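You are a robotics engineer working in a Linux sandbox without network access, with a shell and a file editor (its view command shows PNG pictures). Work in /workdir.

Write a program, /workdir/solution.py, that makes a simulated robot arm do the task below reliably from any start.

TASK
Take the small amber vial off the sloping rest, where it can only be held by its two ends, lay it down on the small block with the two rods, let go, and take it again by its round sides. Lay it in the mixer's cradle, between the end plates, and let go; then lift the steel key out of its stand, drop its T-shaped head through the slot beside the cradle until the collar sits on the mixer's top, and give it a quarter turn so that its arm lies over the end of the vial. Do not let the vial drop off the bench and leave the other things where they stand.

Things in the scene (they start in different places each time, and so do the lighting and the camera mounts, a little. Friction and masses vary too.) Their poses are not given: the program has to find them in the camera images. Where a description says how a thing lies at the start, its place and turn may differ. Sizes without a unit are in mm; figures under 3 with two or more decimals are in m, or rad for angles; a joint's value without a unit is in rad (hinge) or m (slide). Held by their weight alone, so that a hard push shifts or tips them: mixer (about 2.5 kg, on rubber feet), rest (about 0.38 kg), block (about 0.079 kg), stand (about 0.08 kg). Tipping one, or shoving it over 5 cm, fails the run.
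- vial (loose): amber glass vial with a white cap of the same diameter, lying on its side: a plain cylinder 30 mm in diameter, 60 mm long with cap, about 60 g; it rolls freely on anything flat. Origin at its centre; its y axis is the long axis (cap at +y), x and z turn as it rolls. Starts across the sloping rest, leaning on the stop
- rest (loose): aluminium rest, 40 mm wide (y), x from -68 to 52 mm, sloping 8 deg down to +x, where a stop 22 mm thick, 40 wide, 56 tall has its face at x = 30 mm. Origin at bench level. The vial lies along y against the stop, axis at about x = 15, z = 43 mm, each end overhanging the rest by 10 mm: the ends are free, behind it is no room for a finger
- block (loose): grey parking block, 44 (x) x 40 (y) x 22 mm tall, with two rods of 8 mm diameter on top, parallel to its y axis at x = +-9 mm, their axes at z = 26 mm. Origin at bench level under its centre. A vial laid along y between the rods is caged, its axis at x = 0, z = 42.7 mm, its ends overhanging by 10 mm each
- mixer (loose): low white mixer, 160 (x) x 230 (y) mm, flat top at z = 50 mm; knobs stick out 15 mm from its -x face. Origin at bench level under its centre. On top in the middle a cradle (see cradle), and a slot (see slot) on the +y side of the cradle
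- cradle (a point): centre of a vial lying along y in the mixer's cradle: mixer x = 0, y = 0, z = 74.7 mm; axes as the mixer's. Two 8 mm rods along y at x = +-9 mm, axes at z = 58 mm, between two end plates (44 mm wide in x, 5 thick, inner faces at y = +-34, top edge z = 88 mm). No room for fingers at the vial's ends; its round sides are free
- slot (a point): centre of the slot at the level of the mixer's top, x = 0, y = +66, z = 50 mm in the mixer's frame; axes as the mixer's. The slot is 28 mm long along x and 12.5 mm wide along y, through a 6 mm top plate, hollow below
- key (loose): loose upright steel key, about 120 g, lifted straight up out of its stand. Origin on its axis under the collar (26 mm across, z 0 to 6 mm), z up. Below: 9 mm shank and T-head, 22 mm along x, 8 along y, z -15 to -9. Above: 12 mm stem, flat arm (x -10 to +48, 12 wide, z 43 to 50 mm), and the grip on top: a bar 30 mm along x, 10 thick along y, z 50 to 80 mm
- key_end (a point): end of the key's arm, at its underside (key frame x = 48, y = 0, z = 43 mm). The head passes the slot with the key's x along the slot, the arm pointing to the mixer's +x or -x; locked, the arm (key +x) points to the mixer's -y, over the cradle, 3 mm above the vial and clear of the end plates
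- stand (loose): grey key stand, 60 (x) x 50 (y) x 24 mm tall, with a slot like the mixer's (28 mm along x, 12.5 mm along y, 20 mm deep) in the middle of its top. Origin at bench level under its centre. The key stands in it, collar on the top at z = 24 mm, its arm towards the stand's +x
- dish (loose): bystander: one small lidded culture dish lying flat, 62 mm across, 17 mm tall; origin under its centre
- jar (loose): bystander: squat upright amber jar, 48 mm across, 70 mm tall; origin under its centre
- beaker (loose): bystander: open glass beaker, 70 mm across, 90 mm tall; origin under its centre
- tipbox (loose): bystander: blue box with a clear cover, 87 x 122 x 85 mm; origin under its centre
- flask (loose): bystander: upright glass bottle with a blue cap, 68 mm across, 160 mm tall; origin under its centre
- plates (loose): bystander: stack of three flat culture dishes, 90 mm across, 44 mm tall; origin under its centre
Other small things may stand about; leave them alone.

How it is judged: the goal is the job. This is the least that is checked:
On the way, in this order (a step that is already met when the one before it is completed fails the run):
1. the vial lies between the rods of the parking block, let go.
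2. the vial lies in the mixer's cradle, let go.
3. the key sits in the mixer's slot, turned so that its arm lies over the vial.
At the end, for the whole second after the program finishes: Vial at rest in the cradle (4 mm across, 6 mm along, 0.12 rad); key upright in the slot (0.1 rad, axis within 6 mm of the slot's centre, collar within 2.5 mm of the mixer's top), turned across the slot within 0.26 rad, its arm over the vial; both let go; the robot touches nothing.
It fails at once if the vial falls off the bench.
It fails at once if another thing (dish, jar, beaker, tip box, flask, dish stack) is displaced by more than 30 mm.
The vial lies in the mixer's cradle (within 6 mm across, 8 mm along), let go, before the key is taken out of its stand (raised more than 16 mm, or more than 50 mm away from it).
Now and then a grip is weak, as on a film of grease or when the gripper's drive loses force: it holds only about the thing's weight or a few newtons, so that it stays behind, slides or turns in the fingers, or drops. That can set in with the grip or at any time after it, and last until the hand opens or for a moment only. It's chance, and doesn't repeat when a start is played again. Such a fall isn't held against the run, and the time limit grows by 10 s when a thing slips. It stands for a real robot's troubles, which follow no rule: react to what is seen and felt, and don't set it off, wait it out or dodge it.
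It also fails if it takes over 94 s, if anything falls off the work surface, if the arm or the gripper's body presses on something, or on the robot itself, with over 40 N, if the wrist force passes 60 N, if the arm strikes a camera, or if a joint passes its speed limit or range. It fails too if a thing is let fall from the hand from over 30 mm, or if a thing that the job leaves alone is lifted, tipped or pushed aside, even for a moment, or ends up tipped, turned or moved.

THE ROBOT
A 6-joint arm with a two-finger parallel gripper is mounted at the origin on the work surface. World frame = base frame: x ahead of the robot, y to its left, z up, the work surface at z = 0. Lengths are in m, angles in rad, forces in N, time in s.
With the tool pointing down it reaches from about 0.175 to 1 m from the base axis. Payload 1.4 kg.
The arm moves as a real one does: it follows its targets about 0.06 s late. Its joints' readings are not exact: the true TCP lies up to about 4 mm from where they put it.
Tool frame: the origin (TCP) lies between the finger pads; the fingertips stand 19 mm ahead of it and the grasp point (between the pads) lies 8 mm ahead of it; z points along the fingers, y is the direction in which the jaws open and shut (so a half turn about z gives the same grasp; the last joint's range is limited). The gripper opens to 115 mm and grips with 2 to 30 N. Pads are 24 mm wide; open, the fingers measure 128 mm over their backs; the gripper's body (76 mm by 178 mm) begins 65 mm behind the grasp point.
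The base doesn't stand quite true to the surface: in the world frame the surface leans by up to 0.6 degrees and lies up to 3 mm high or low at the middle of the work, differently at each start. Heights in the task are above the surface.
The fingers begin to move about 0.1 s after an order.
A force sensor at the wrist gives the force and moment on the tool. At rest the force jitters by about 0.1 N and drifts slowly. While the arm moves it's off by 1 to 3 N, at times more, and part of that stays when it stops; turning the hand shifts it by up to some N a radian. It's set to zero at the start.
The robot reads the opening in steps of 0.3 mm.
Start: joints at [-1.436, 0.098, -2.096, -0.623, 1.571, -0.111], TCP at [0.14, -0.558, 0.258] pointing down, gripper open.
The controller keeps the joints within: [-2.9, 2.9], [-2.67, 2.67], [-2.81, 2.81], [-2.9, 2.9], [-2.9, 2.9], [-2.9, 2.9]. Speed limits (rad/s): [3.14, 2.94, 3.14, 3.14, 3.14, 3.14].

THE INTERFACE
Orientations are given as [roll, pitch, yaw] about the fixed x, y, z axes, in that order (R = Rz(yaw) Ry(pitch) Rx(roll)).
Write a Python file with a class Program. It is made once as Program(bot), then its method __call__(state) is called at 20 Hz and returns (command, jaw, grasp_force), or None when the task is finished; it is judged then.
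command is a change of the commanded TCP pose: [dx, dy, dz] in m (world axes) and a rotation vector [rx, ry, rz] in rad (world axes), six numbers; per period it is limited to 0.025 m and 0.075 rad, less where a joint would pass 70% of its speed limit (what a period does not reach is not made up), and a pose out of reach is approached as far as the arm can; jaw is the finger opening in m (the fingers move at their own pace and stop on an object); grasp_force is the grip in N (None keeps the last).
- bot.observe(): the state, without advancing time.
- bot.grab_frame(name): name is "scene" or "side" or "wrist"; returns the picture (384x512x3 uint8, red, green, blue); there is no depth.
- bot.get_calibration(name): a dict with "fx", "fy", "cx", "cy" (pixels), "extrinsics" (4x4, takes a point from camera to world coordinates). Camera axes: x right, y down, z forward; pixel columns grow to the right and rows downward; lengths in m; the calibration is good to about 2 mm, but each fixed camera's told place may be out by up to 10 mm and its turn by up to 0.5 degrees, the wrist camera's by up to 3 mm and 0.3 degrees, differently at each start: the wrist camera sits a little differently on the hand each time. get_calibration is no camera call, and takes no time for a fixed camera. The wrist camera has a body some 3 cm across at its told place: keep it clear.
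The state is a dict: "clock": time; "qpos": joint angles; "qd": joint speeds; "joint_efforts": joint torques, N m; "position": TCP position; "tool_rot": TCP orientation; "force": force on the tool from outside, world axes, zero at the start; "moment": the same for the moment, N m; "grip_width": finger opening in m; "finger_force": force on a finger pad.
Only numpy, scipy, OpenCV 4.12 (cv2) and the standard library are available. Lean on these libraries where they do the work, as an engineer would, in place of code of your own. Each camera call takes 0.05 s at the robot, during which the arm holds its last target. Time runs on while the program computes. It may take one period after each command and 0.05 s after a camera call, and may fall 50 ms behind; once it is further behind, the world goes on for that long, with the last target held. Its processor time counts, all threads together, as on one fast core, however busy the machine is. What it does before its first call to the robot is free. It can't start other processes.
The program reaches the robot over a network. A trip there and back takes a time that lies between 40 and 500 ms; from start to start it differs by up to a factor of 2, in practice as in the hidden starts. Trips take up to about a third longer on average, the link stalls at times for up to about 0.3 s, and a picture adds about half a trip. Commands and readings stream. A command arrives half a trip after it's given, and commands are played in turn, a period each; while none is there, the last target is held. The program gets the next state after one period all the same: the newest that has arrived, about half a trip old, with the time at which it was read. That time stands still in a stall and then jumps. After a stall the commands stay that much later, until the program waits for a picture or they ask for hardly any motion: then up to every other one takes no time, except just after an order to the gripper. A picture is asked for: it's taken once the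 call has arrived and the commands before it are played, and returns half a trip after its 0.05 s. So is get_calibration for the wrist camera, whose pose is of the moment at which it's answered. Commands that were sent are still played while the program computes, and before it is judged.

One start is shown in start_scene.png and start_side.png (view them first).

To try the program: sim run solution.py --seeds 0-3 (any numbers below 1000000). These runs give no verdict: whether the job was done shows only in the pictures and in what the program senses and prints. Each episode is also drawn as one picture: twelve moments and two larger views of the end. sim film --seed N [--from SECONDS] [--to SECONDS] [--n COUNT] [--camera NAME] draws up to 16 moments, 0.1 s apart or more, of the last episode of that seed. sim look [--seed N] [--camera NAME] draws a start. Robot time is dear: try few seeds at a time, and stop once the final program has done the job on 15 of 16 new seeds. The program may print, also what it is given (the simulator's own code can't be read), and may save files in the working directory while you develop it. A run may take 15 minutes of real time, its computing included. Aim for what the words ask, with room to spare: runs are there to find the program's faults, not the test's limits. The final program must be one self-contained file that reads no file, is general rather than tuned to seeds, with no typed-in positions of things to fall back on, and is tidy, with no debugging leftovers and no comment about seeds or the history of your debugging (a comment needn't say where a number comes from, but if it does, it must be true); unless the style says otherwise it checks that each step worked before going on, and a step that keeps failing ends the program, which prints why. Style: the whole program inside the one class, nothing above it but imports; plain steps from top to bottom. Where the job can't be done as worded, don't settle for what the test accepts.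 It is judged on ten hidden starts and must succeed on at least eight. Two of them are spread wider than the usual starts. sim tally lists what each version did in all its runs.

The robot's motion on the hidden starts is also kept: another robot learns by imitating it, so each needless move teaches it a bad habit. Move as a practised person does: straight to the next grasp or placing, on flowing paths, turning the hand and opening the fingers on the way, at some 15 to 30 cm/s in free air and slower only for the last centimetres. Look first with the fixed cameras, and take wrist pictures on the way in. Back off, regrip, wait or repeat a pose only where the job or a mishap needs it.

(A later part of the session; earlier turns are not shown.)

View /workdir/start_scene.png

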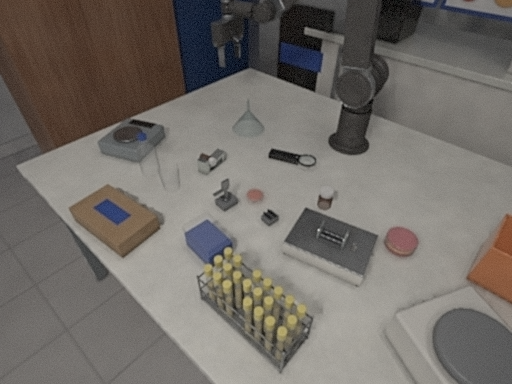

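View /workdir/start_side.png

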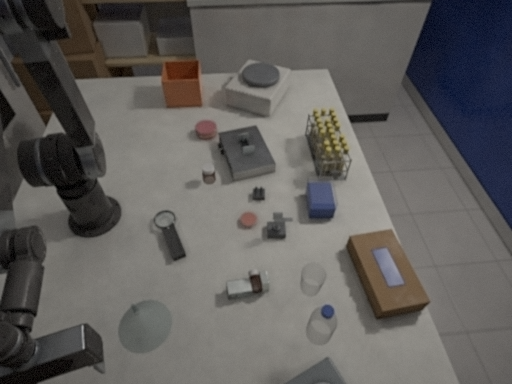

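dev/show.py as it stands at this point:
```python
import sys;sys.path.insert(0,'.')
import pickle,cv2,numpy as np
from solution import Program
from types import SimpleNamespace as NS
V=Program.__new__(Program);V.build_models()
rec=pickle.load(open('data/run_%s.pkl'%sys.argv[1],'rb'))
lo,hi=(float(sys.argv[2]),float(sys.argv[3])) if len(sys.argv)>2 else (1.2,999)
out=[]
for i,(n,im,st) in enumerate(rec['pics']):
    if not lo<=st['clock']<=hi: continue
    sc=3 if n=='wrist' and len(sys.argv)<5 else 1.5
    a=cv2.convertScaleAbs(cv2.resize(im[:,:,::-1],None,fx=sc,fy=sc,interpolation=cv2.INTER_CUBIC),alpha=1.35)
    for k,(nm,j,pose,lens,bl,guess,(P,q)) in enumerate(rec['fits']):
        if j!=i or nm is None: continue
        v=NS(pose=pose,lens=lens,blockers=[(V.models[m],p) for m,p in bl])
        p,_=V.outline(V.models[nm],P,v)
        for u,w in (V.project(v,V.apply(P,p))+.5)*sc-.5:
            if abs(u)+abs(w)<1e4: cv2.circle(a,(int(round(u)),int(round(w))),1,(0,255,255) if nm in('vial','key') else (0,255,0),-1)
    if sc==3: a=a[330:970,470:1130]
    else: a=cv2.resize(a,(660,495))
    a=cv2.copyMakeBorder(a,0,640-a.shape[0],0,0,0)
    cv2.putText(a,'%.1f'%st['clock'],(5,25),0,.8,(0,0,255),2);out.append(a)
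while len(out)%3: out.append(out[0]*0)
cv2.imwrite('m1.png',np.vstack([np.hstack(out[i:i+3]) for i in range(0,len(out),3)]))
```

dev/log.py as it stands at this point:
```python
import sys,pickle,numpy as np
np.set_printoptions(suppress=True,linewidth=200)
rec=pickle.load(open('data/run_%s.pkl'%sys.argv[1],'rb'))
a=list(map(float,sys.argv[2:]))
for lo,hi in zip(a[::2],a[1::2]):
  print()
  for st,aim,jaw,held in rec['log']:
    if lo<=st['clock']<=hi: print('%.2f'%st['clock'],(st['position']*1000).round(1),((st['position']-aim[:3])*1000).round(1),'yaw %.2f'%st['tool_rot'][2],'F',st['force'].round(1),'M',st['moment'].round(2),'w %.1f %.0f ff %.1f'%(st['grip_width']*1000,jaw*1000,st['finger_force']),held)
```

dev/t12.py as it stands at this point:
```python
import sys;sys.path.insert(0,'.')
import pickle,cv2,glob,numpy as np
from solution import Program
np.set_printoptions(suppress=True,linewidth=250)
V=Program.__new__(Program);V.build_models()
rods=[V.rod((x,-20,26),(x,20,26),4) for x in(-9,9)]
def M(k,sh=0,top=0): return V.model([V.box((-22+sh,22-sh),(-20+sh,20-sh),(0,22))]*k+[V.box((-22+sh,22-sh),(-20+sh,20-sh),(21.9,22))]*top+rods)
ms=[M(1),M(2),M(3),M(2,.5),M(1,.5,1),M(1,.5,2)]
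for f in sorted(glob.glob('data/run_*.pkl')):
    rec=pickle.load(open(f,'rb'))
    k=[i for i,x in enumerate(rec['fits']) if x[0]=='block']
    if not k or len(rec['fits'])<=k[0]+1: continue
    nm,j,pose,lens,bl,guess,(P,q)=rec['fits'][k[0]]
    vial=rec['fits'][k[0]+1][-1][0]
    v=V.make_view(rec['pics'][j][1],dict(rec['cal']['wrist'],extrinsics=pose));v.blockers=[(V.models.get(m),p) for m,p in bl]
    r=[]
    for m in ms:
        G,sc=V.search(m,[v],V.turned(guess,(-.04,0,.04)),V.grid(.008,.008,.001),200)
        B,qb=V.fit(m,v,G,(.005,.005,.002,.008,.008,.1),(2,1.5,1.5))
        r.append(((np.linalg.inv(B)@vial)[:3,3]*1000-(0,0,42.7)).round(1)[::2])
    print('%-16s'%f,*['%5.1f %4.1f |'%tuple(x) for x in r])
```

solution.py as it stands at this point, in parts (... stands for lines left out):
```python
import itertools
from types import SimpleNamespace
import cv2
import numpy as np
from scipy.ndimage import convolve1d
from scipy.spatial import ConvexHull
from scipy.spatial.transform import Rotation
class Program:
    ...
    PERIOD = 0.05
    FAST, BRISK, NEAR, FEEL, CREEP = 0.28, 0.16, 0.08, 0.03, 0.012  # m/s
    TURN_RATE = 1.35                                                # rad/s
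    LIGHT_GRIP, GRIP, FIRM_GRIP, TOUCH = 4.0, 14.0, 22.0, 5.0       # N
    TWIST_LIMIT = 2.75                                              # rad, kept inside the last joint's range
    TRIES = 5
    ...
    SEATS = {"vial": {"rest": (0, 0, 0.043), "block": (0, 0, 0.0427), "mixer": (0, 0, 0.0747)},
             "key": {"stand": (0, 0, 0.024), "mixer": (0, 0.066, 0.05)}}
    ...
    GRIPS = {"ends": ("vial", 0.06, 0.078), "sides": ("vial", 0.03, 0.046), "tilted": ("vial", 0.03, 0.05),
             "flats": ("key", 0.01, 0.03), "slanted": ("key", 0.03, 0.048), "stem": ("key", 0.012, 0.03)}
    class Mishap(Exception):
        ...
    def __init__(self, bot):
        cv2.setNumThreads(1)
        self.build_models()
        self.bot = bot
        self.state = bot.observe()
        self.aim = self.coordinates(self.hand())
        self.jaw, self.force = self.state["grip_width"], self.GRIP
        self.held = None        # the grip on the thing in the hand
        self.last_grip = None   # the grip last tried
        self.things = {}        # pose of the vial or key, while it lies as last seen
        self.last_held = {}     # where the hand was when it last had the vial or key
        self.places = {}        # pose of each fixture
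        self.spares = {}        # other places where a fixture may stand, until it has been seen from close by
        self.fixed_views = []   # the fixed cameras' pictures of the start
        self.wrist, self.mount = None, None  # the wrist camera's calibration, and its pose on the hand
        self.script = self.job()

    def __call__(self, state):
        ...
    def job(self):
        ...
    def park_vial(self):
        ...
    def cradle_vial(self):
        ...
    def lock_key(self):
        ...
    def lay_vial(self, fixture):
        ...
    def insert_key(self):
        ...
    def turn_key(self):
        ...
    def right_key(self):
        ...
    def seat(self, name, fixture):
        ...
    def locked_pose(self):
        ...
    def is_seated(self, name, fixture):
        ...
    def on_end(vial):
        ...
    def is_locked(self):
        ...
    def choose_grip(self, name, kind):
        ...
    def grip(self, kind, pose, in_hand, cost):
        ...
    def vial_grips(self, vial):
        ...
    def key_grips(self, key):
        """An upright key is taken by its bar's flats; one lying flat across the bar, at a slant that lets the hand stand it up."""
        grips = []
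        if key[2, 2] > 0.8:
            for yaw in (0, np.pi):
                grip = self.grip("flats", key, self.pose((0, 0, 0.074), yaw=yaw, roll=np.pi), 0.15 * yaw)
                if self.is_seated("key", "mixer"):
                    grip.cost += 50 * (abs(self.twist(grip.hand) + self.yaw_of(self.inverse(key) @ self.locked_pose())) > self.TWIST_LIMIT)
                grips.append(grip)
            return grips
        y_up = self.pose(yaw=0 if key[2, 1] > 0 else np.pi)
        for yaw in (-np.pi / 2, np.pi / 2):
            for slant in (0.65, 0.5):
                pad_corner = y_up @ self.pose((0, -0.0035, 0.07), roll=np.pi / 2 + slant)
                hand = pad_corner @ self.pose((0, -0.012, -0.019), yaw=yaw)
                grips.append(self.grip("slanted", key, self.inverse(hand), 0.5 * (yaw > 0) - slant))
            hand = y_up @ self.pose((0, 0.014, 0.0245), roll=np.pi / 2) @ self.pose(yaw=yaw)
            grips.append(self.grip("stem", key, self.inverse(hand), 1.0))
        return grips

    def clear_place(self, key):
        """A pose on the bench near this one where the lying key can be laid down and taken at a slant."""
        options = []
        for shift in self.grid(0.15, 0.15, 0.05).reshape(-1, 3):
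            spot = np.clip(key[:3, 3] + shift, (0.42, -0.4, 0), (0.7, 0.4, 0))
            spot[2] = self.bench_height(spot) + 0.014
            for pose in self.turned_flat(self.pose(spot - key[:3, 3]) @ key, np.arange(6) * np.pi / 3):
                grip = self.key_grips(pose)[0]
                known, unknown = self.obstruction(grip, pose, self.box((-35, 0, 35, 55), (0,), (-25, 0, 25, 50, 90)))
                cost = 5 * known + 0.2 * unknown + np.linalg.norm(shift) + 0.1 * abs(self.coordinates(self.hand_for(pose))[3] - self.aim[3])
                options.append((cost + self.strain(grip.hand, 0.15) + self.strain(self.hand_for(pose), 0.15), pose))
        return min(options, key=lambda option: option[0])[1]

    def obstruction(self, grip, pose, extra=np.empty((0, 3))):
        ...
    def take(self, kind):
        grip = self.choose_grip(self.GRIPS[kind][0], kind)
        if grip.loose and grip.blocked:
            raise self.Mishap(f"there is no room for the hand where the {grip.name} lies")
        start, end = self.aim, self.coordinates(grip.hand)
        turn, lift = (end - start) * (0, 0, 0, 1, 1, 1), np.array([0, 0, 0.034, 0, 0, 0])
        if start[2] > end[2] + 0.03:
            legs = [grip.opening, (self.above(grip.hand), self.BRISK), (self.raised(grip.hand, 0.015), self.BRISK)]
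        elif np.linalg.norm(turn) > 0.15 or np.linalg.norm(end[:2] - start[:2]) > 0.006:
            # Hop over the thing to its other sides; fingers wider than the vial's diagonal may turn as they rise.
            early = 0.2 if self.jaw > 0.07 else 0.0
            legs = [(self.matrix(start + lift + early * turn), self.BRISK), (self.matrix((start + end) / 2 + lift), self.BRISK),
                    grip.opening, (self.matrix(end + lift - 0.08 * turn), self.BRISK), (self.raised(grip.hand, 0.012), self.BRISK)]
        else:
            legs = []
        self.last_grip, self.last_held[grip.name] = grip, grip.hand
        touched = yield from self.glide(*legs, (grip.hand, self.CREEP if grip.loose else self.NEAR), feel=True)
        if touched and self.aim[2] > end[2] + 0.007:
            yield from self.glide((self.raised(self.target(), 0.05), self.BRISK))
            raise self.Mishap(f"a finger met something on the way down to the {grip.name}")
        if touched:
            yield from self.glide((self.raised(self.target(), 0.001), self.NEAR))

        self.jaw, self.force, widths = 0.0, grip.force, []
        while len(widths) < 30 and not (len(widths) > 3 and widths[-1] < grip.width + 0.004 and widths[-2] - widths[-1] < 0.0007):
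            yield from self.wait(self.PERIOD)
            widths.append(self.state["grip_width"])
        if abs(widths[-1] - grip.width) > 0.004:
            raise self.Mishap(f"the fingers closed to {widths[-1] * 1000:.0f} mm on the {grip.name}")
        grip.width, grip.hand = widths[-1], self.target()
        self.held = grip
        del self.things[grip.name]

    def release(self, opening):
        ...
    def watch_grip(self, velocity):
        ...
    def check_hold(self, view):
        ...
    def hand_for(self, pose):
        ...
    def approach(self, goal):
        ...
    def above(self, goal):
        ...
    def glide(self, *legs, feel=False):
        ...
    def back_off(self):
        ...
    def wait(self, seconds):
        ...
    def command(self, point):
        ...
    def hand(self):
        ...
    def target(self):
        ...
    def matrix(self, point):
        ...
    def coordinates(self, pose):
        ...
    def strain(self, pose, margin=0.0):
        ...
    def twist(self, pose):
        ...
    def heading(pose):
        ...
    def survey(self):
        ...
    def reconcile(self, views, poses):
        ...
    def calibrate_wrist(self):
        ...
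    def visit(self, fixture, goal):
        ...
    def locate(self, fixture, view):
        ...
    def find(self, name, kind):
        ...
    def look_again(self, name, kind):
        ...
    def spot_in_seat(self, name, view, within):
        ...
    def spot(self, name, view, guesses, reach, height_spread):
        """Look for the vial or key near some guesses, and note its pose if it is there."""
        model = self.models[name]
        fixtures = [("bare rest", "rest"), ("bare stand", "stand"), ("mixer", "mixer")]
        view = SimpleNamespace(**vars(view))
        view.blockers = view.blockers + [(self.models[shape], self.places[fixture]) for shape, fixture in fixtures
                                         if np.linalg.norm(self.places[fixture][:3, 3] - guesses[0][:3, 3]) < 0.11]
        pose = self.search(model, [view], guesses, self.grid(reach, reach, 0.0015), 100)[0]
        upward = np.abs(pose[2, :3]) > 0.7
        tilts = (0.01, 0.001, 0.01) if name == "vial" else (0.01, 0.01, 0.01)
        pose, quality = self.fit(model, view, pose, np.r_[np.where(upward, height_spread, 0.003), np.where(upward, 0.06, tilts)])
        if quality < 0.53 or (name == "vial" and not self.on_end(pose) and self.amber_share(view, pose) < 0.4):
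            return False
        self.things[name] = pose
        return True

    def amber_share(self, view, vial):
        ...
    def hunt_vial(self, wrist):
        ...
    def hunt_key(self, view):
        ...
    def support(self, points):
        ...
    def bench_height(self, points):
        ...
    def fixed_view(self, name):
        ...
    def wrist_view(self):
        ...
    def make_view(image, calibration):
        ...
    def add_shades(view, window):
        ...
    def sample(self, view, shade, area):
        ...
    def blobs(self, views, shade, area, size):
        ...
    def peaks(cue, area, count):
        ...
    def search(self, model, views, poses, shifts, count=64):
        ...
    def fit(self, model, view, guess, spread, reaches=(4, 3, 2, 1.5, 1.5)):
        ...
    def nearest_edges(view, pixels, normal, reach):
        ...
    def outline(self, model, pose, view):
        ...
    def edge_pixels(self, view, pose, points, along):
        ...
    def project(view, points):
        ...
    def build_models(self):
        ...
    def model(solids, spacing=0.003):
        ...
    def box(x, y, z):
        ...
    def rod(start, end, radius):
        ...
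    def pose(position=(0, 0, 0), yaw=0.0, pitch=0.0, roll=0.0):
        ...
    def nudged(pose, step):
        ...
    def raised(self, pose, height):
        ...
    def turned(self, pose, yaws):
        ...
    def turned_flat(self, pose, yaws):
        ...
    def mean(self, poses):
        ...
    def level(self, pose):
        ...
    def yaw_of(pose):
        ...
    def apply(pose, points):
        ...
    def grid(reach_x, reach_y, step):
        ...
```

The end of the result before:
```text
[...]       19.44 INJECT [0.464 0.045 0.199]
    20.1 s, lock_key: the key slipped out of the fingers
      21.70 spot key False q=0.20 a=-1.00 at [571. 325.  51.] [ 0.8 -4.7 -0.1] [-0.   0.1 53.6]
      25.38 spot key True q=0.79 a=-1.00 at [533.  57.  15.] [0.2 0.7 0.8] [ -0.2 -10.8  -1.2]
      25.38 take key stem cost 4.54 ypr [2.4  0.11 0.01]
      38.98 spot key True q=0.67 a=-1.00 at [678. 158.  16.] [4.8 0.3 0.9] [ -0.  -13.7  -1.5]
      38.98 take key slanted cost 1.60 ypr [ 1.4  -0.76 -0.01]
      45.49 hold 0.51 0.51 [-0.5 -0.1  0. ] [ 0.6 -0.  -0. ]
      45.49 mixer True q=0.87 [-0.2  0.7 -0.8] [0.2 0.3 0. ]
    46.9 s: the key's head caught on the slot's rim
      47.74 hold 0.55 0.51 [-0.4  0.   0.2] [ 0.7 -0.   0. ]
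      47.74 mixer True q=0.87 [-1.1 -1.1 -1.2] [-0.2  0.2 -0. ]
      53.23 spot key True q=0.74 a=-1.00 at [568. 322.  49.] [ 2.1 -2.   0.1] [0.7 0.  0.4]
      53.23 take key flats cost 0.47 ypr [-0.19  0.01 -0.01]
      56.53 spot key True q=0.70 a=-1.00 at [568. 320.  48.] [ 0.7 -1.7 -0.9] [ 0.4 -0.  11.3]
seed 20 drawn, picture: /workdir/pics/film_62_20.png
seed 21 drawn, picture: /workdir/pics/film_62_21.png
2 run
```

```bash
cd /workdir && python3 dev/show.py 20 16 29; python3 dev/log.py 20 26.0 26.9
```

View /workdir/m1.png

View /workdir/pics/film_62_21.png

```text

26.01 [495.4   0.6  44. ] [-1.4  0.1  5.7] yaw 2.25 F [ 1.  -1.1 -0.3] M [ 0.06  0.03 -0.04] w 29.8 30 ff 0.0 None
26.07 [495.1   0.6  38.8] [-1.6  0.2  1.3] yaw 2.25 F [ 0.8 -1.4 -0.7] M [ 0.07  0.04 -0.02] w 29.8 30 ff 0.0 None
26.12 [496.2   0.5  37.5] [-0.5  0.1  0. ] yaw 2.25 F [-2.6  0.6 15.3] M [ 0.29  0.21 -0.  ] w 29.8 30 ff 7.9 None
26.17 [497.4   0.4  37.6] [ 0.6 -0.  -0.1] yaw 2.25 F [-1.6 -0.1 10.7] M [ 0.2   0.15 -0.02] w 29.8 30 ff 5.5 None
26.21 [497.7   0.4  37.6] [ 1.  -0.1 -0.8] yaw 2.25 F [-1.5 -0.3  8.9] M [ 0.18  0.16 -0.02] w 29.8 30 ff 4.5 None
26.27 [497.8   0.3  37.7] [ 1.  -0.1 -2.4] yaw 2.25 F [-1.1 -0.4  6.6] M [ 0.16  0.16 -0.03] w 29.8 30 ff 3.3 None
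26.32 [497.7   0.3  37.8] [ 1.  -0.1 -5.5] yaw 2.25 F [ 0.1 -0.6  3.3] M [ 0.17  0.04 -0.02] w 29.8 30 ff 1.6 None
26.37 [497.6   0.3  38.1] [  0.8  -0.1 -10. ] yaw 2.25 F [ 1.1 -1.2  0.6] M [ 0.07 -0.03 -0.02] w 29.8 30 ff 0.3 None
26.41 [497.1   0.4  38.6] [  0.3  -0.  -15.8] yaw 2.25 F [ 0.8 -1.3 -0.4] M [ 0.06  0.04 -0.03] w 29.8 30 ff 0.0 None
26.47 [496.2   0.5  40.8] [ -0.5   0.  -20.7] yaw 2.25 F [ 0.7 -1.  -0.5] M [ 0.05  0.04 -0.02] w 29.8 30 ff 0.0 None
26.51 [495.8   0.5  44. ] [ -0.9   0.1 -24.8] yaw 2.25 F [ 0.8 -1.3 -1.1] M [ 0.06  0.05 -0.03] w 29.8 30 ff 0.0 None
26.56 [495.5   0.5  49.7] [ -1.2   0.1 -25.7] yaw 2.25 F [ 0.6 -1.  -0.4] M [ 0.07  0.04 -0.03] w 29.8 30 ff 0.0 None
26.62 [495.6   0.5  58.3] [ -1.1   0.1 -22.2] yaw 2.25 F [ 0.7 -1.5 -0.6] M [ 0.06  0.04 -0.02] w 29.8 30 ff 0.0 None
26.66 [496.    0.5  65.2] [ -0.7   0.1 -18.9] yaw 2.25 F [ 0.7 -0.7  0. ] M [ 0.05  0.04 -0.02] w 29.8 30 ff 0.0 None
26.71 [496.7   0.4  73.5] [ -0.   -0.  -12.7] yaw 2.25 F [ 0.9 -1.4  0. ] M [ 0.06  0.04 -0.03] w 29.8 30 ff 0.0 None
26.76 [497.5   0.4  80.7] [ 0.7 -0.1 -6.4] yaw 2.25 F [ 1.  -1.8  0.7] M [ 0.05  0.03 -0.03] w 29.8 30 ff 0.0 None
26.82 [498.2   0.2  86.9] [ 1.4 -0.2 -0.6] yaw 2.25 F [ 0.8 -1.5  0.6] M [ 0.06  0.04 -0.03] w 29.8 30 ff 0.0 None
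26.87 [498.4   0.2  89.6] [ 1.7 -0.2  2.1] yaw 2.25 F [ 0.8 -1.2  0.5] M [ 0.06  0.02 -0.03] w 29.8 30 ff 0.0 None
```

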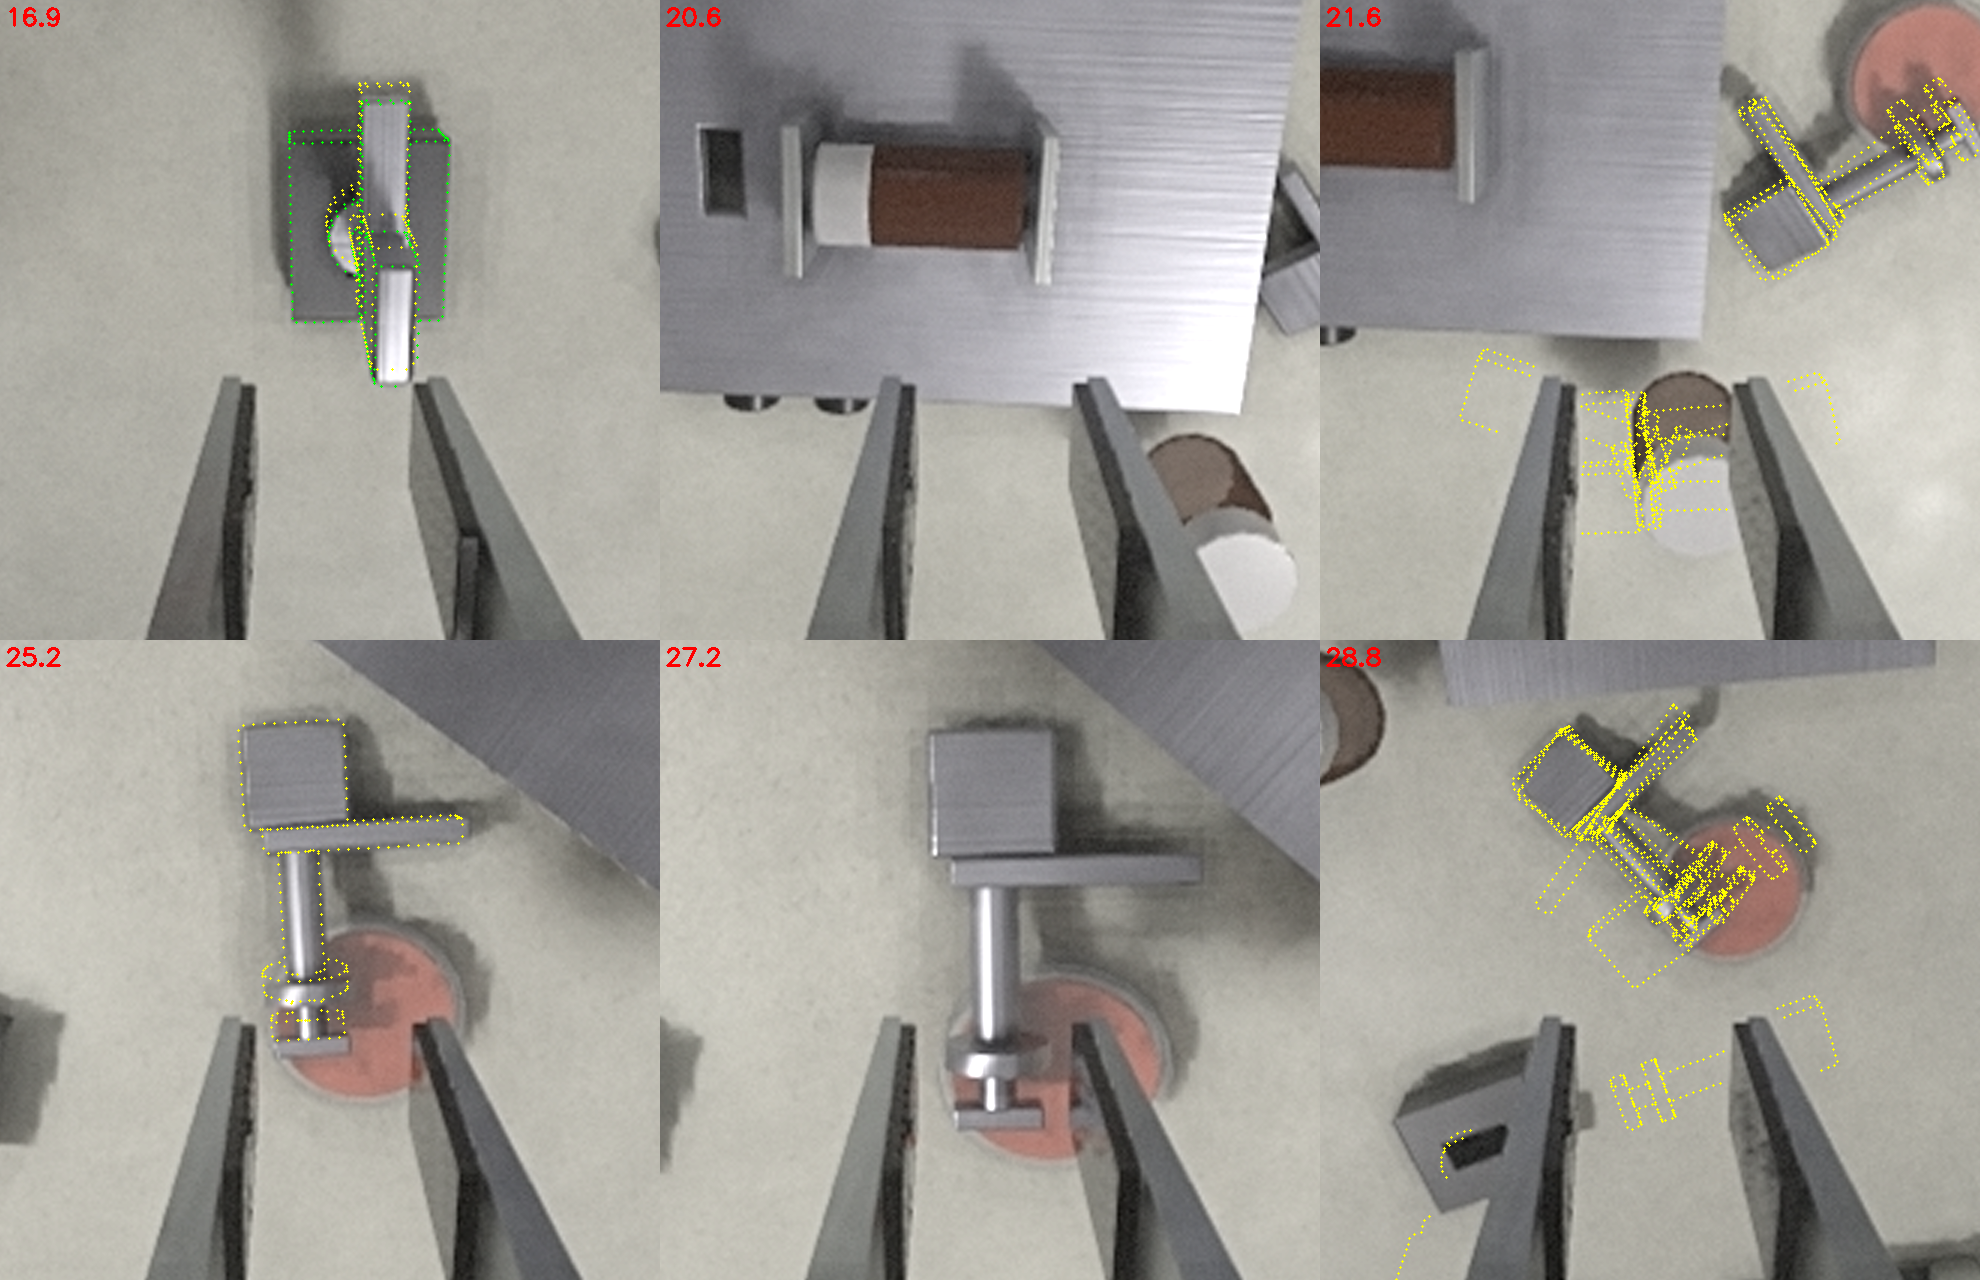

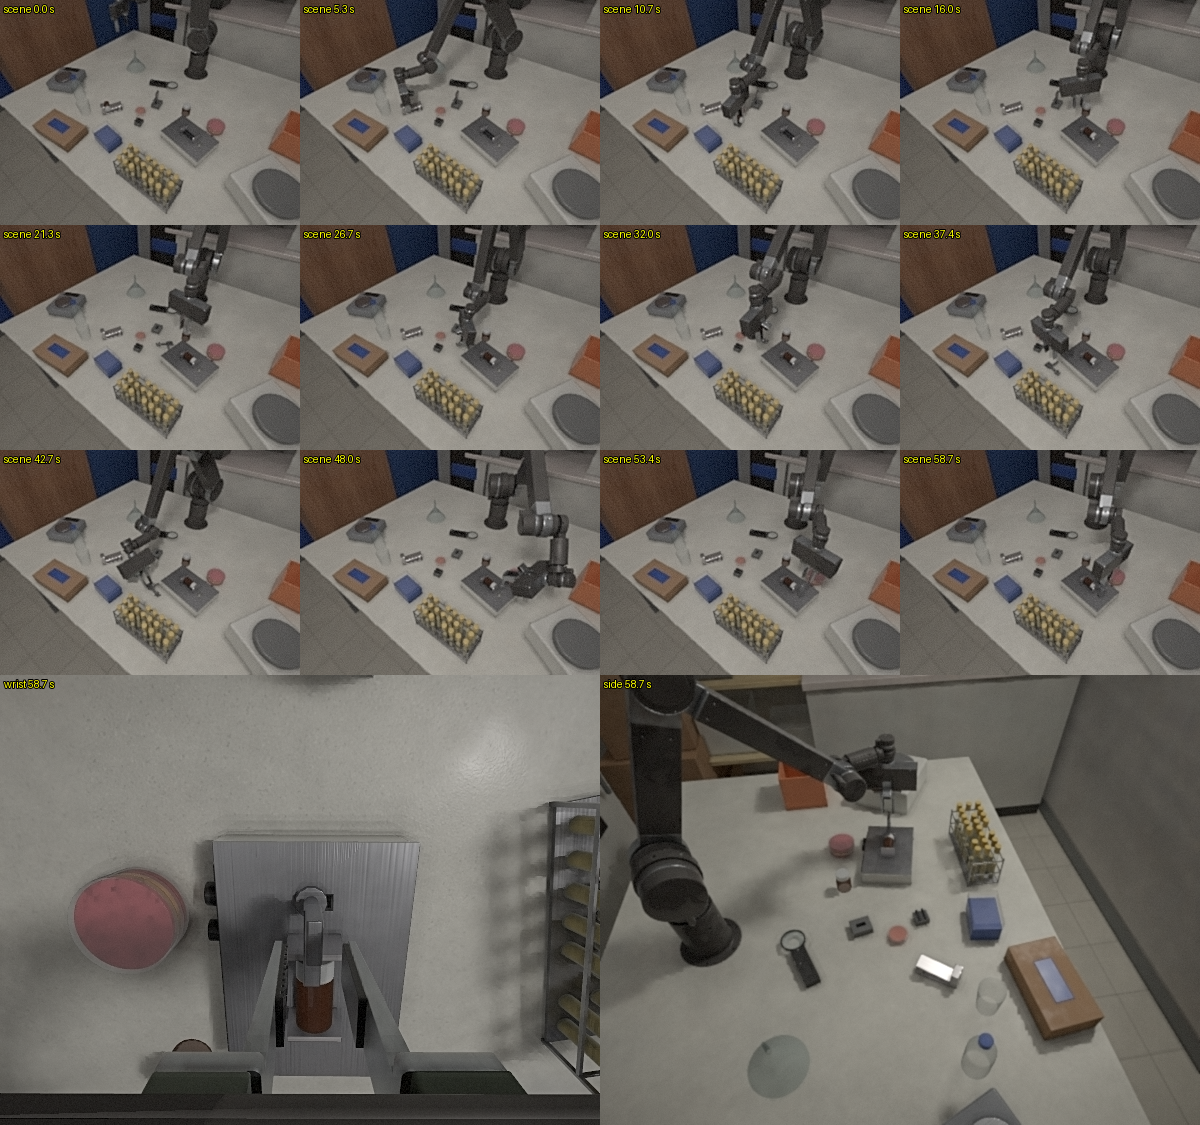

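```bash
cd /workdir && python3 - <<'E'
s=open('solution.py').read()
i=s.index('        pose = self.search(model, [view], guesses, self.grid(reach, reach, 0.0015), 100)[0]');j=s.index('        self.things[name] = pose\n        return True')
s=s[:i]+'''        upward = np.abs(guesses[0][2, :3]) > 0.7
        tilts = (0.01, 0.001, 0.01) if name == "vial" else (0.01, 0.01, 0.01)
        spread = np.r_[np.where(upward, height_spread, 0.003), np.where(upward, 0.06, tilts)]
        starts = [self.search(model, [view], guesses, self.grid(each, each, 0.0015), 100)[0] for each in (0, reach)]
        pose, quality = max((self.fit(model, view, start, spread) for start in starts), key=lambda fit: fit[1])
        # An empty seat's rods can pass for a vial, so a middling match must also be amber.
        doubtful = name == "vial" and quality < 0.8 and not self.on_end(pose) and self.amber_share(view, pose) < 0.4
        if quality < 0.53 or doubtful:
            return False
'''+s[j:]
open('solution.py','w').write(s)
E
cat > dev/t12.py <<'E'
import sys,glob; sys.path.insert(0,'.')
import numpy as np, pickle, cv2, time
from solution import Program as P
np.set_printoptions(suppress=True,precision=1)
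p=P.__new__(P); p.build_models()
# replay every close-up of a seated vial or key: old result against new
for f in sorted(glob.glob('data/run_*.pkl')):
    r=pickle.load(open(f,'rb')); p.places=r['places']; p.things={}; out=[]
    for nm,i,pose,lens,bl,guess,(res,q) in r['fits']:
        if nm not in('vial','key') or len(bl)<3: continue
        for fx in p.SEATS[nm]:
            seat=p.seat(nm,fx)
            if np.linalg.norm(seat[:3,3]-res[:3,3])<0.012:
                v=p.make_view(r['pics'][i][1],dict(fx=lens[0,0],fy=lens[1,1],cx=lens[0,2],cy=lens[1,2],extrinsics=pose)); v.last_row=335
                v.blockers=[(p.models[m],b) for m,b in bl[:2]]
                g=res.copy(); g[:3,3]=seat[:3,3]
                ok=p.spot(nm,v,[g],0.006,0.001)
                out.append('%s/%s q%.2f %s->%s'%(nm[0],fx[:3],q,(1000*(res-seat)[:2,3]),1000*(p.things[nm]-seat)[:2,3] if ok else None))
    print(f[9:-4],' | '.join(out))
E
python3 dev/t12.py
```

```text
0 
1 
11 v/res q0.88 [-0.3  0.5]->[-0.3  0.5] | v/mix q0.84 [-0.9  1.3]->[-0.8  1.4] | k/sta q0.72 [-0.7 -0.6]->[-0.6 -0.5] | k/mix q0.77 [-0.8 -0.9]->[-0.6  0. ]
13 
14 v/res q0.94 [-0.3 -0.3]->[-0.3 -0.2] | v/mix q0.81 [-1.9  0.7]->[-1.8  0.4] | k/sta q0.60 [-0.3 -0.2]->[-0.4 -0.2] | k/mix q0.78 [ 0.2 -0.2]->[ 0.1 -0.3]
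15 v/res q0.90 [-0.4  0.2]->[-0.4  0.3] | v/mix q0.82 [0.4 1.1]->[0.4 0.3] | k/sta q0.71 [-0.3 -0.9]->[-0.1 -0.9] | k/sta q0.26 [ 4.8 -1.9]->None | k/mix q0.71 [-0.2  0.7]->[-0.3  0.6] | k/mix q0.74 [-0.6  1.6]->[-0.4  1.2]
18 v/res q0.89 [-0.3  0.2]->[-0.3  0.2] | v/mix q0.58 [5.5 2.6]->None | v/mix q0.70 [6.8 1.7]->None | v/mix q0.84 [-0.7  0.4]->[-0.7  0.5] | k/sta q0.75 [-0.6 -0.2]->[-0.6 -0.3] | k/mix q0.75 [-0.2 -0.3]->[-0.2 -0.3]
2 v/res q0.87 [-0.4 -0.1]->[-0.4 -0.1] | v/mix q0.91 [-0.7  0.9]->[-0.7  0.6] | k/sta q0.68 [-0.3 -0.4]->[-0.3 -0.5] | k/mix q0.82 [-0.4  0.1]->[-0.5 -0.2]
20 v/res q0.86 [ 0.3 -0.2]->[ 0.3 -0.2] | v/mix q0.86 [-0.5  0.9]->[-0.5  0.8] | k/sta q0.70 [4.  2.1]->[-0.1 -0.3] | k/mix q0.19 [-1.6  5.6]->None | k/sta q0.27 [-2.4 -5. ]->None | k/sta q0.27 [-1.3 -4.2]->None | k/sta q0.38 [ 2.3 -3.9]->None
21 v/res q0.88 [0.9 1.7]->[0.9 1.7] | v/mix q0.86 [0.4 1.1]->[ 0.4 -0.3] | k/sta q0.66 [ 0.4 -0.3]->[ 0.4 -0.5] | k/mix q0.20 [1.1 5. ]->None | k/mix q0.74 [-1.7  2.4]->[-1.7  1.8] | k/mix q0.70 [-1.8  0. ]->[-1.4  1.5]
29 v/res q0.88 [-0.3  0.1]->[-0.3  0.1] | v/blo q0.79 [ 0.5 -0.8]->[ 1.5 -0.4] | v/mix q0.81 [-1.4 -0.7]->[-1.4 -0.4] | k/sta q0.69 [-0.2 -0.1]->[-0.  -0.2] | k/mix q0.81 [-0.7  0. ]->[-0.7 -0.3]
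3 v/res q0.80 [-0.3  0.2]->[-0.2  0.2] | v/res q0.36 [ 7.1 -2.9]->None | v/res q0.49 [-5.4 -2.7]->None | v/mix q0.82 [-1.  -0.2]->[-1.  -0.2] | k/sta q0.79 [-0.1  0.1]->[0.  0.1] | k/mix q0.77 [ 0.3 -0.4]->[ 0.3 -0.2]
4 
40 v/res q0.86 [ 0.5 -0. ]->[ 0.5 -0. ] | v/mix q0.63 [4.5 2.8]->None | v/res q0.38 [-4.2  1.9]->None | v/mix q0.89 [-0.6  0.3]->[-0.6 -0. ] | k/sta q0.76 [-0.2 -0.3]->[-0.2 -0.3] | k/mix q0.82 [ 0.4 -1.2]->[ 0.2 -1.2]
5 
6 
7 
8 v/res q0.93 [-0.2  0.1]->[-0.2  0.1] | v/res q0.34 [ 0.8 -7.8]->None | v/mix q0.82 [-0.8  0.7]->[-0.7  0.4] | k/sta q0.73 [ 0.9 -0.1]->[ 0.8 -0.2] | k/mix q0.78 [0.5 1.4]->[ 0.6 -0.1]
```

```bash
cd /workdir && python3 - <<'E'
s=open('solution.py').read()
def rep(a,b,n=1):
    global s
    assert s.count(a)==n,(a,s.count(a))
    s=s.replace(a,b)
rep('quality < 0.53 or','quality < 0.5 or')
rep('''                if self.is_seated("key", "mixer"):
                    grip.cost += 50 * (abs(self.twist(grip.hand) + self.yaw_of(self.inverse(key) @ self.locked_pose())) > self.TWIST_LIMIT)
                grips.append(grip)
''','''                twist_at_end = self.twist(self.locked_pose() @ self.inverse(grip.in_hand))
                if self.is_seated("key", "mixer"):
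                    twist_at_end = self.twist(grip.hand) + self.yaw_of(self.inverse(key) @ self.locked_pose())
                grip.cost += 50 * (abs(twist_at_end) > self.TWIST_LIMIT)
                grips.append(grip)
''')
rep('''        self.held = None        # the grip on the thing in the hand
        self.last_grip = None   # the grip last tried
        self.things = {}        # pose of the vial or key, while it lies as last seen
        self.last_held = {}     # where the hand was when it last had the vial or key
        self.places = {}        # pose of each fixture
        self.spares = {}        # other places where a fixture may stand, until it has been seen from close by
        self.fixed_views = []   # the fixed cameras' pictures of the start
        self.wrist, self.mount = None, None  # the wrist camera's calibration, and its pose on the hand
''','''        self.held = None       # the grip on the thing in the hand
        self.last_grip = None  # the grip last tried
        self.things = {}       # pose of the vial or key, while it lies as last seen
        self.last_held = {}    # where the hand was when it last had the vial or key
        self.places = {}       # pose of each fixture
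        self.spares = {}       # other places where a fixture may stand, until it has been seen from close by
        self.fixed_views = []  # the fixed cameras' pictures of the start
        self.wrist = None      # the wrist camera's calibration
        self.mount = None      # the wrist camera's pose on the hand
''')
open('solution.py','w').write(s)
E
awk 'length>140{print FILENAME": "FNR": "$0}' solution.py; awk 'length>130' solution.py | wc -l; python3 -m pyflakes solution.py 2>&1 | head
```

```text
solution.py: 248:         """How many points of the open hand lie in the bench or a known thing, and how many in anything that the fixed cameras saw at the start."""
solution.py: 519:         pose, quality = self.fit(model, view, pose, (0.005, 0.005, 0.002, 0.008, 0.008, 0.1), (2, 1.5, 1.5) if fixture == "block" else (4, 3, 2, 1.5, 1.5))
solution.py: 544:             if grip.loose and np.linalg.norm(grip.hand[:3, 3] - self.aim[:3]) < 0.06 and self.spot(name, view, [grip.hand @ grip.in_hand], 0.012, 0.0005):
solution.py: 632:         fits = [self.fit(model, view, pose, (0.003, 0.0007, 0.003, 0.01, 0.08, 0.01)) for pose, _ in sorted(options, key=lambda option: -option[1])[:6]]
solution.py: 766:         return offsets[best[1]] + 0.25 * (right - left)[best] / np.maximum(2 * mid - left - right, 1e-9)[best] * (merit[best] > 0), merit[best]
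solution.py: 808:             "block": [box((-21.5, 21.5), (-19.5, 19.5), (low, 22)) for low in (0, 21.9)] + [rod((x, -20, 26), (x, 20, 26), 4) for x in (-9, 9)],
25
```

```bash
cd /workdir && awk 'length>130 && length<=140{print FNR": "$0}' solution.py; sed -n 530,556p solution.py
```

```text
112:         flip = min(self.turned(np.eye(4), (0, np.pi)), key=lambda flip: self.strain(self.hand_for(self.seat("vial", fixture) @ flip)))
131:             yield from self.glide((self.raised(goal, 0.048), self.BRISK), (self.raised(goal, 0.02), self.NEAR), (goal, speed), feel=True)
143:         if not (self.spot("key", self.wrist_view(), self.turned(locked, np.arange(-0.2, 0.21, 0.1)), 0.004, 0.002) and self.is_locked()):
154:             yield from self.glide((self.above(goal), self.BRISK), (self.raised(goal, 0.012), self.BRISK), (goal, self.CREEP), feel=True)
194:         return SimpleNamespace(name=name, kind=kind, width=width, opening=opening, hand=pose @ self.inverse(in_hand), in_hand=in_hand,
198:         """A lying vial is taken by its ends or sides; one that has landed on its end, at a tilt that lets the hand lay it flat."""
202:             in_hand = self.pose((0, 0, 0.011), yaw=up * np.pi / 2, roll=np.pi) @ self.pose(roll=up * 0.75) @ self.pose((0, -up * 0.005, 0))
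207:             cap_reversed = kind == "sides" and abs(self.twist(self.seat("vial", "mixer") @ self.inverse(in_hand))) > self.TWIST_LIMIT
213:         """An upright key is taken by its bar's flats; one lying flat across the bar, at a slant that lets the hand stand it up."""
243:                 cost = 5 * known + 0.2 * unknown + np.linalg.norm(shift) + 0.1 * abs(self.coordinates(self.hand_for(pose))[3] - self.aim[3])
276:                     grip.opening, (self.matrix(end + lift - 0.08 * turn), self.BRISK), (self.raised(grip.hand, 0.012), self.BRISK)]
313:         if self.state["finger_force"] < 0.6 * held.force and 0 < velocity[2] and np.linalg.norm(self.aim[:3] - held.hand[:3, 3]) < 0.014:
450:         rough = self.search(mixer, views, self.turned(self.pose(ahead), np.arange(-1.5, 1.55, 0.1)), self.grid(0.28, 0.5, 0.014), 48)[0]
453:             pose = self.search(mixer, [view], self.turned(rough, np.arange(-0.12, 0.13, 0.04)), self.grid(0.03, 0.03, 0.003), 128)[0]
467:                 poses, scores = zip(*[self.search(model, [view], self.turned(pose, (-0.1, 0, 0.1)), self.grid(slack, slack, 0.002), 128)
496:         """Go to a fixture and measure its pose; if it is not there, try the survey's other candidates. goal() gives the hand pose."""
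579:             if np.linalg.norm(seat[:2, 3] - self.aim[:2]) < within and self.spot(name, view, self.turned(seat, yaws), 0.006, 0.001):
659:         self.aim = self.aim + np.where(np.abs(drift) > (0.004, 0.004, 0.004, 0.03, 0.03, 0.03), 1, (0.6, 0.6, 0.6, 0, 0, 0)) * drift
676:         return SimpleNamespace(image=image, slope=slope, edges=edges, lens=lens, pose=calibration["extrinsics"], blockers=[], last_row=379)
    def find(self, name, kind):
        """Measure the pose of the vial or key: at its home the first time, after a mishap wherever it has come to lie."""
        if name in self.things:
            return
        if name not in self.last_held:
            home = "rest" if name == "vial" else "stand"
            self.things[name] = self.seat(name, home)
            grip = self.choose_grip(name, kind)
            self.jaw = grip.opening
            view = yield from self.visit(home, lambda: self.seat(name, home) @ self.inverse(grip.in_hand))
        else:
            yield from self.release(self.last_grip.opening)
            view = self.wrist_view()
            grip = self.last_grip
            if grip.loose and np.linalg.norm(grip.hand[:3, 3] - self.aim[:3]) < 0.06 and self.spot(name, view, [grip.hand @ grip.in_hand], 0.012, 0.0005):
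                return
        if self.spot_in_seat(name, view, 0.06):
            return

        below = self.last_held.get(name, self.hand())[:2, 3]
        lookout = self.matrix(np.r_[below, 0.21, np.clip(self.aim[3], -1.5, 1.5), 0, 0])
        yield from self.glide((self.raised(self.target(), max(0.17 - self.aim[2], 0)), self.BRISK), (lookout, self.BRISK))
        view = self.wrist_view()
        if not self.spot_in_seat(name, view, 0.2):
            self.things[name] = self.hunt_vial(view) if name == "vial" else self.hunt_key(view)
        yield from self.look_again(name, kind)
```

```bash
cd /workdir && cat > dev/edit3.py <<'E'
s=open('solution.py').read()
def rep(a,b,n=1):
    global s
    assert s.count(a)==n,(a,s.count(a))
    s=s.replace(a,b)
rep('''        flip = min(self.turned(np.eye(4), (0, np.pi)), key=lambda flip: self.strain(self.hand_for(self.seat("vial", fixture) @ flip)))
''','''        flips = self.turned(np.eye(4), (0, np.pi))
        flip = min(flips, key=lambda flip: self.strain(self.hand_for(self.seat("vial", fixture) @ flip)))
''')
rep('''(self.raised(goal, 0.02), self.NEAR), (goal, speed), feel=True)''','''(self.raised(goal, 0.02), self.NEAR),
                                  (goal, speed), feel=True)''')
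rep('''        if not (self.spot("key", self.wrist_view(), self.turned(locked, np.arange(-0.2, 0.21, 0.1)), 0.004, 0.002) and self.is_locked()):
''','''        guesses = self.turned(locked, np.arange(-0.2, 0.21, 0.1))
        if not (self.spot("key", self.wrist_view(), guesses, 0.004, 0.002) and self.is_locked()):
''')
rep('''(self.raised(goal, 0.012), self.BRISK), (goal, self.CREEP), feel=True)''','''(self.raised(goal, 0.012), self.BRISK),
                                  (goal, self.CREEP), feel=True)''')
rep('''        return SimpleNamespace(name=name, kind=kind, width=width, opening=opening, hand=pose @ self.inverse(in_hand), in_hand=in_hand,
                               cost=cost, force=self.FIRM_GRIP if kind == "slanted" else self.GRIP)
''','''        return SimpleNamespace(name=name, kind=kind, width=width, opening=opening, cost=cost, in_hand=in_hand,
                               hand=pose @ self.inverse(in_hand), force=self.FIRM_GRIP if kind == "slanted" else self.GRIP)
''')
rep('''"""A lying vial is taken by its ends or sides; one that has landed on its end, at a tilt that lets the hand lay it flat."""''','''"""A lying vial is taken by its ends or sides; one standing on end, at a tilt that lets the hand lay it flat."""''')
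rep('''            in_hand = self.pose((0, 0, 0.011), yaw=up * np.pi / 2, roll=np.pi) @ self.pose(roll=up * 0.75) @ self.pose((0, -up * 0.005, 0))
''','''            tilt = self.pose(roll=up * 0.75) @ self.pose((0, -up * 0.005, 0))
            in_hand = self.pose((0, 0, 0.011), yaw=up * np.pi / 2, roll=np.pi) @ tilt
''')
rep('''            cap_reversed = kind == "sides" and abs(self.twist(self.seat("vial", "mixer") @ self.inverse(in_hand))) > self.TWIST_LIMIT
''','''            twist_at_cradle = self.twist(self.seat("vial", "mixer") @ self.inverse(in_hand))
            cap_reversed = kind == "sides" and abs(twist_at_cradle) > self.TWIST_LIMIT
''')
rep('''"""An upright key is taken by its bar's flats; one lying flat across the bar, at a slant that lets the hand stand it up."""''','''"""An upright key is taken by its bar's flats; a fallen one at a slant that lets the hand stand it up, or by its stem."""''')
rep('''                grip = self.key_grips(pose)[0]
''','''                grip, hand = self.key_grips(pose)[0], self.hand_for(pose)
''')
rep('''abs(self.coordinates(self.hand_for(pose))[3]''','''abs(self.coordinates(hand)[3]''')
rep('''self.strain(self.hand_for(pose), 0.15)''','''self.strain(hand, 0.15)''')
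rep('''"""How many points of the open hand lie in the bench or a known thing, and how many in anything that the fixed cameras saw at the start."""''','''"""How many points of the open hand lie in the bench or a known thing, and how many in other clutter seen at the start."""''')
rep('''            legs = [(self.matrix(start + lift + early * turn), self.BRISK), (self.matrix((start + end) / 2 + lift), self.BRISK),
                    grip.opening, (self.matrix(end + lift - 0.08 * turn), self.BRISK), (self.raised(grip.hand, 0.012), self.BRISK)]
''','''            legs = [(self.matrix(start + lift + early * turn), self.BRISK), (self.matrix((start + end) / 2 + lift), self.BRISK),
                    grip.opening,
                    (self.matrix(end + lift - 0.08 * turn), self.BRISK), (self.raised(grip.hand, 0.012), self.BRISK)]
''')
rep('''        if self.state["finger_force"] < 0.6 * held.force and 0 < velocity[2] and np.linalg.norm(self.aim[:3] - held.hand[:3, 3]) < 0.014:
''','''        lifting_off = velocity[2] > 0 and np.linalg.norm(self.aim[:3] - held.hand[:3, 3]) < 0.014
        if lifting_off and self.state["finger_force"] < 0.6 * held.force:
''')
rep('''        rough = self.search(mixer, views, self.turned(self.pose(ahead), np.arange(-1.5, 1.55, 0.1)), self.grid(0.28, 0.5, 0.014), 48)[0]
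''','''        guesses = self.turned(self.pose(ahead), np.arange(-1.5, 1.55, 0.1))
        rough = self.search(mixer, views, guesses, self.grid(0.28, 0.5, 0.014), 48)[0]
''')
rep('''            pose = self.search(mixer, [view], self.turned(rough, np.arange(-0.12, 0.13, 0.04)), self.grid(0.03, 0.03, 0.003), 128)[0]
''','''            guesses = self.turned(rough, np.arange(-0.12, 0.13, 0.04))
            pose = self.search(mixer, [view], guesses, self.grid(0.03, 0.03, 0.003), 128)[0]
''')
rep('''                poses, scores = zip(*[self.search(model, [view], self.turned(pose, (-0.1, 0, 0.1)), self.grid(slack, slack, 0.002), 128)
                                      for view in views])
''','''                guesses, shifts = self.turned(pose, (-0.1, 0, 0.1)), self.grid(slack, slack, 0.002)
                poses, scores = zip(*[self.search(model, [view], guesses, shifts, 128) for view in views])
''')
rep('''"""Go to a fixture and measure its pose; if it is not there, try the survey's other candidates. goal() gives the hand pose."""''','''"""Go towards the hand pose goal() at a fixture and measure the fixture; if it is not there, try the other candidates."""''')
rep('''        pose, quality = self.fit(model, view, pose, (0.005, 0.005, 0.002, 0.008, 0.008, 0.1), (2, 1.5, 1.5) if fixture == "block" else (4, 3, 2, 1.5, 1.5))
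''','''        reaches = (2, 1.5, 1.5) if fixture == "block" else (4, 3, 2, 1.5, 1.5)
        pose, quality = self.fit(model, view, pose, (0.005, 0.005, 0.002, 0.008, 0.008, 0.1), reaches)
''')
rep('''            yield from self.release(self.last_grip.opening)
            view = self.wrist_view()
            grip = self.last_grip
            if grip.loose and np.linalg.norm(grip.hand[:3, 3] - self.aim[:3]) < 0.06 and self.spot(name, view, [grip.hand @ grip.in_hand], 0.012, 0.0005):
''','''            grip = self.last_grip
            yield from self.release(grip.opening)
            view = self.wrist_view()
            still_there = grip.loose and np.linalg.norm(grip.hand[:3, 3] - self.aim[:3]) < 0.06
            if still_there and self.spot(name, view, [grip.hand @ grip.in_hand], 0.012, 0.0005):
''')
rep('''            if np.linalg.norm(seat[:2, 3] - self.aim[:2]) < within and self.spot(name, view, self.turned(seat, yaws), 0.006, 0.001):
''','''            near = np.linalg.norm(seat[:2, 3] - self.aim[:2]) < within
            if near and self.spot(name, view, self.turned(seat, yaws), 0.006, 0.001):
''')
rep('''        fits = [self.fit(model, view, pose, (0.003, 0.0007, 0.003, 0.01, 0.08, 0.01)) for pose, _ in sorted(options, key=lambda option: -option[1])[:6]]
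''','''        best = sorted(options, key=lambda option: -option[1])[:6]
        fits = [self.fit(model, view, pose, (0.003, 0.0007, 0.003, 0.01, 0.08, 0.01)) for pose, _ in best]
''')
rep('''        self.aim = self.aim + np.where(np.abs(drift) > (0.004, 0.004, 0.004, 0.03, 0.03, 0.03), 1, (0.6, 0.6, 0.6, 0, 0, 0)) * drift
''','''        large = np.abs(drift) > (0.004, 0.004, 0.004, 0.03, 0.03, 0.03)
        self.aim = self.aim + drift * np.where(large, 1, (0.6, 0.6, 0.6, 0, 0, 0))
''')
rep('''edges=edges, lens=lens, pose=calibration["extrinsics"], blockers=[], last_row=379)''','''edges=edges, lens=lens, pose=calibration["extrinsics"],
                               blockers=[], last_row=379)''')
rep('''        return offsets[best[1]] + 0.25 * (right - left)[best] / np.maximum(2 * mid - left - right, 1e-9)[best] * (merit[best] > 0), merit[best]
''','''        between = 0.25 * (right - left) / np.maximum(2 * mid - left - right, 1e-9) * (merit > 0)
        return offsets[best[1]] + between[best], merit[best]
''')
rep('''for low in (0, 21.9)] + [rod(''','''for low in (0, 21.9)]
                     + [rod(''')
open('solution.py','w').write(s)
E
python3 dev/edit3.py && python3 -c "import solution" && sim run solution.py --seeds 100-103
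```

```text
seed 100: ran (29.07 s, 0.67 s of it while the program computed)
  peaks (forces smoothed over 0.04 s; joint_speed as a share of its limit): {'wrist_N': 12.52, 'joint_speed': 0.43}
seed 101: ran (26.35 s, 0.5 s of it while the program computed)
  peaks (forces smoothed over 0.04 s; joint_speed as a share of its limit): {'wrist_N': 11.51, 'joint_speed': 0.43}
seed 102: ran (27.99 s, 0.67 s of it while the program computed)
  peaks (forces smoothed over 0.04 s; joint_speed as a share of its limit): {'wrist_N': 2.55, 'joint_speed': 0.43}
seed 103: ran (28.05 s, 0.63 s of it while the program computed)
  peaks (forces smoothed over 0.04 s; joint_speed as a share of its limit): {'wrist_N': 9.84, 'joint_speed': 0.43}
seed 100 drawn, picture: /workdir/pics/film_66_100.png
seed 101 drawn, picture: /workdir/pics/film_66_101.png
seed 102 drawn, picture: /workdir/pics/film_66_102.png
seed 103 drawn, picture: /workdir/pics/film_66_103.png
4 run
```

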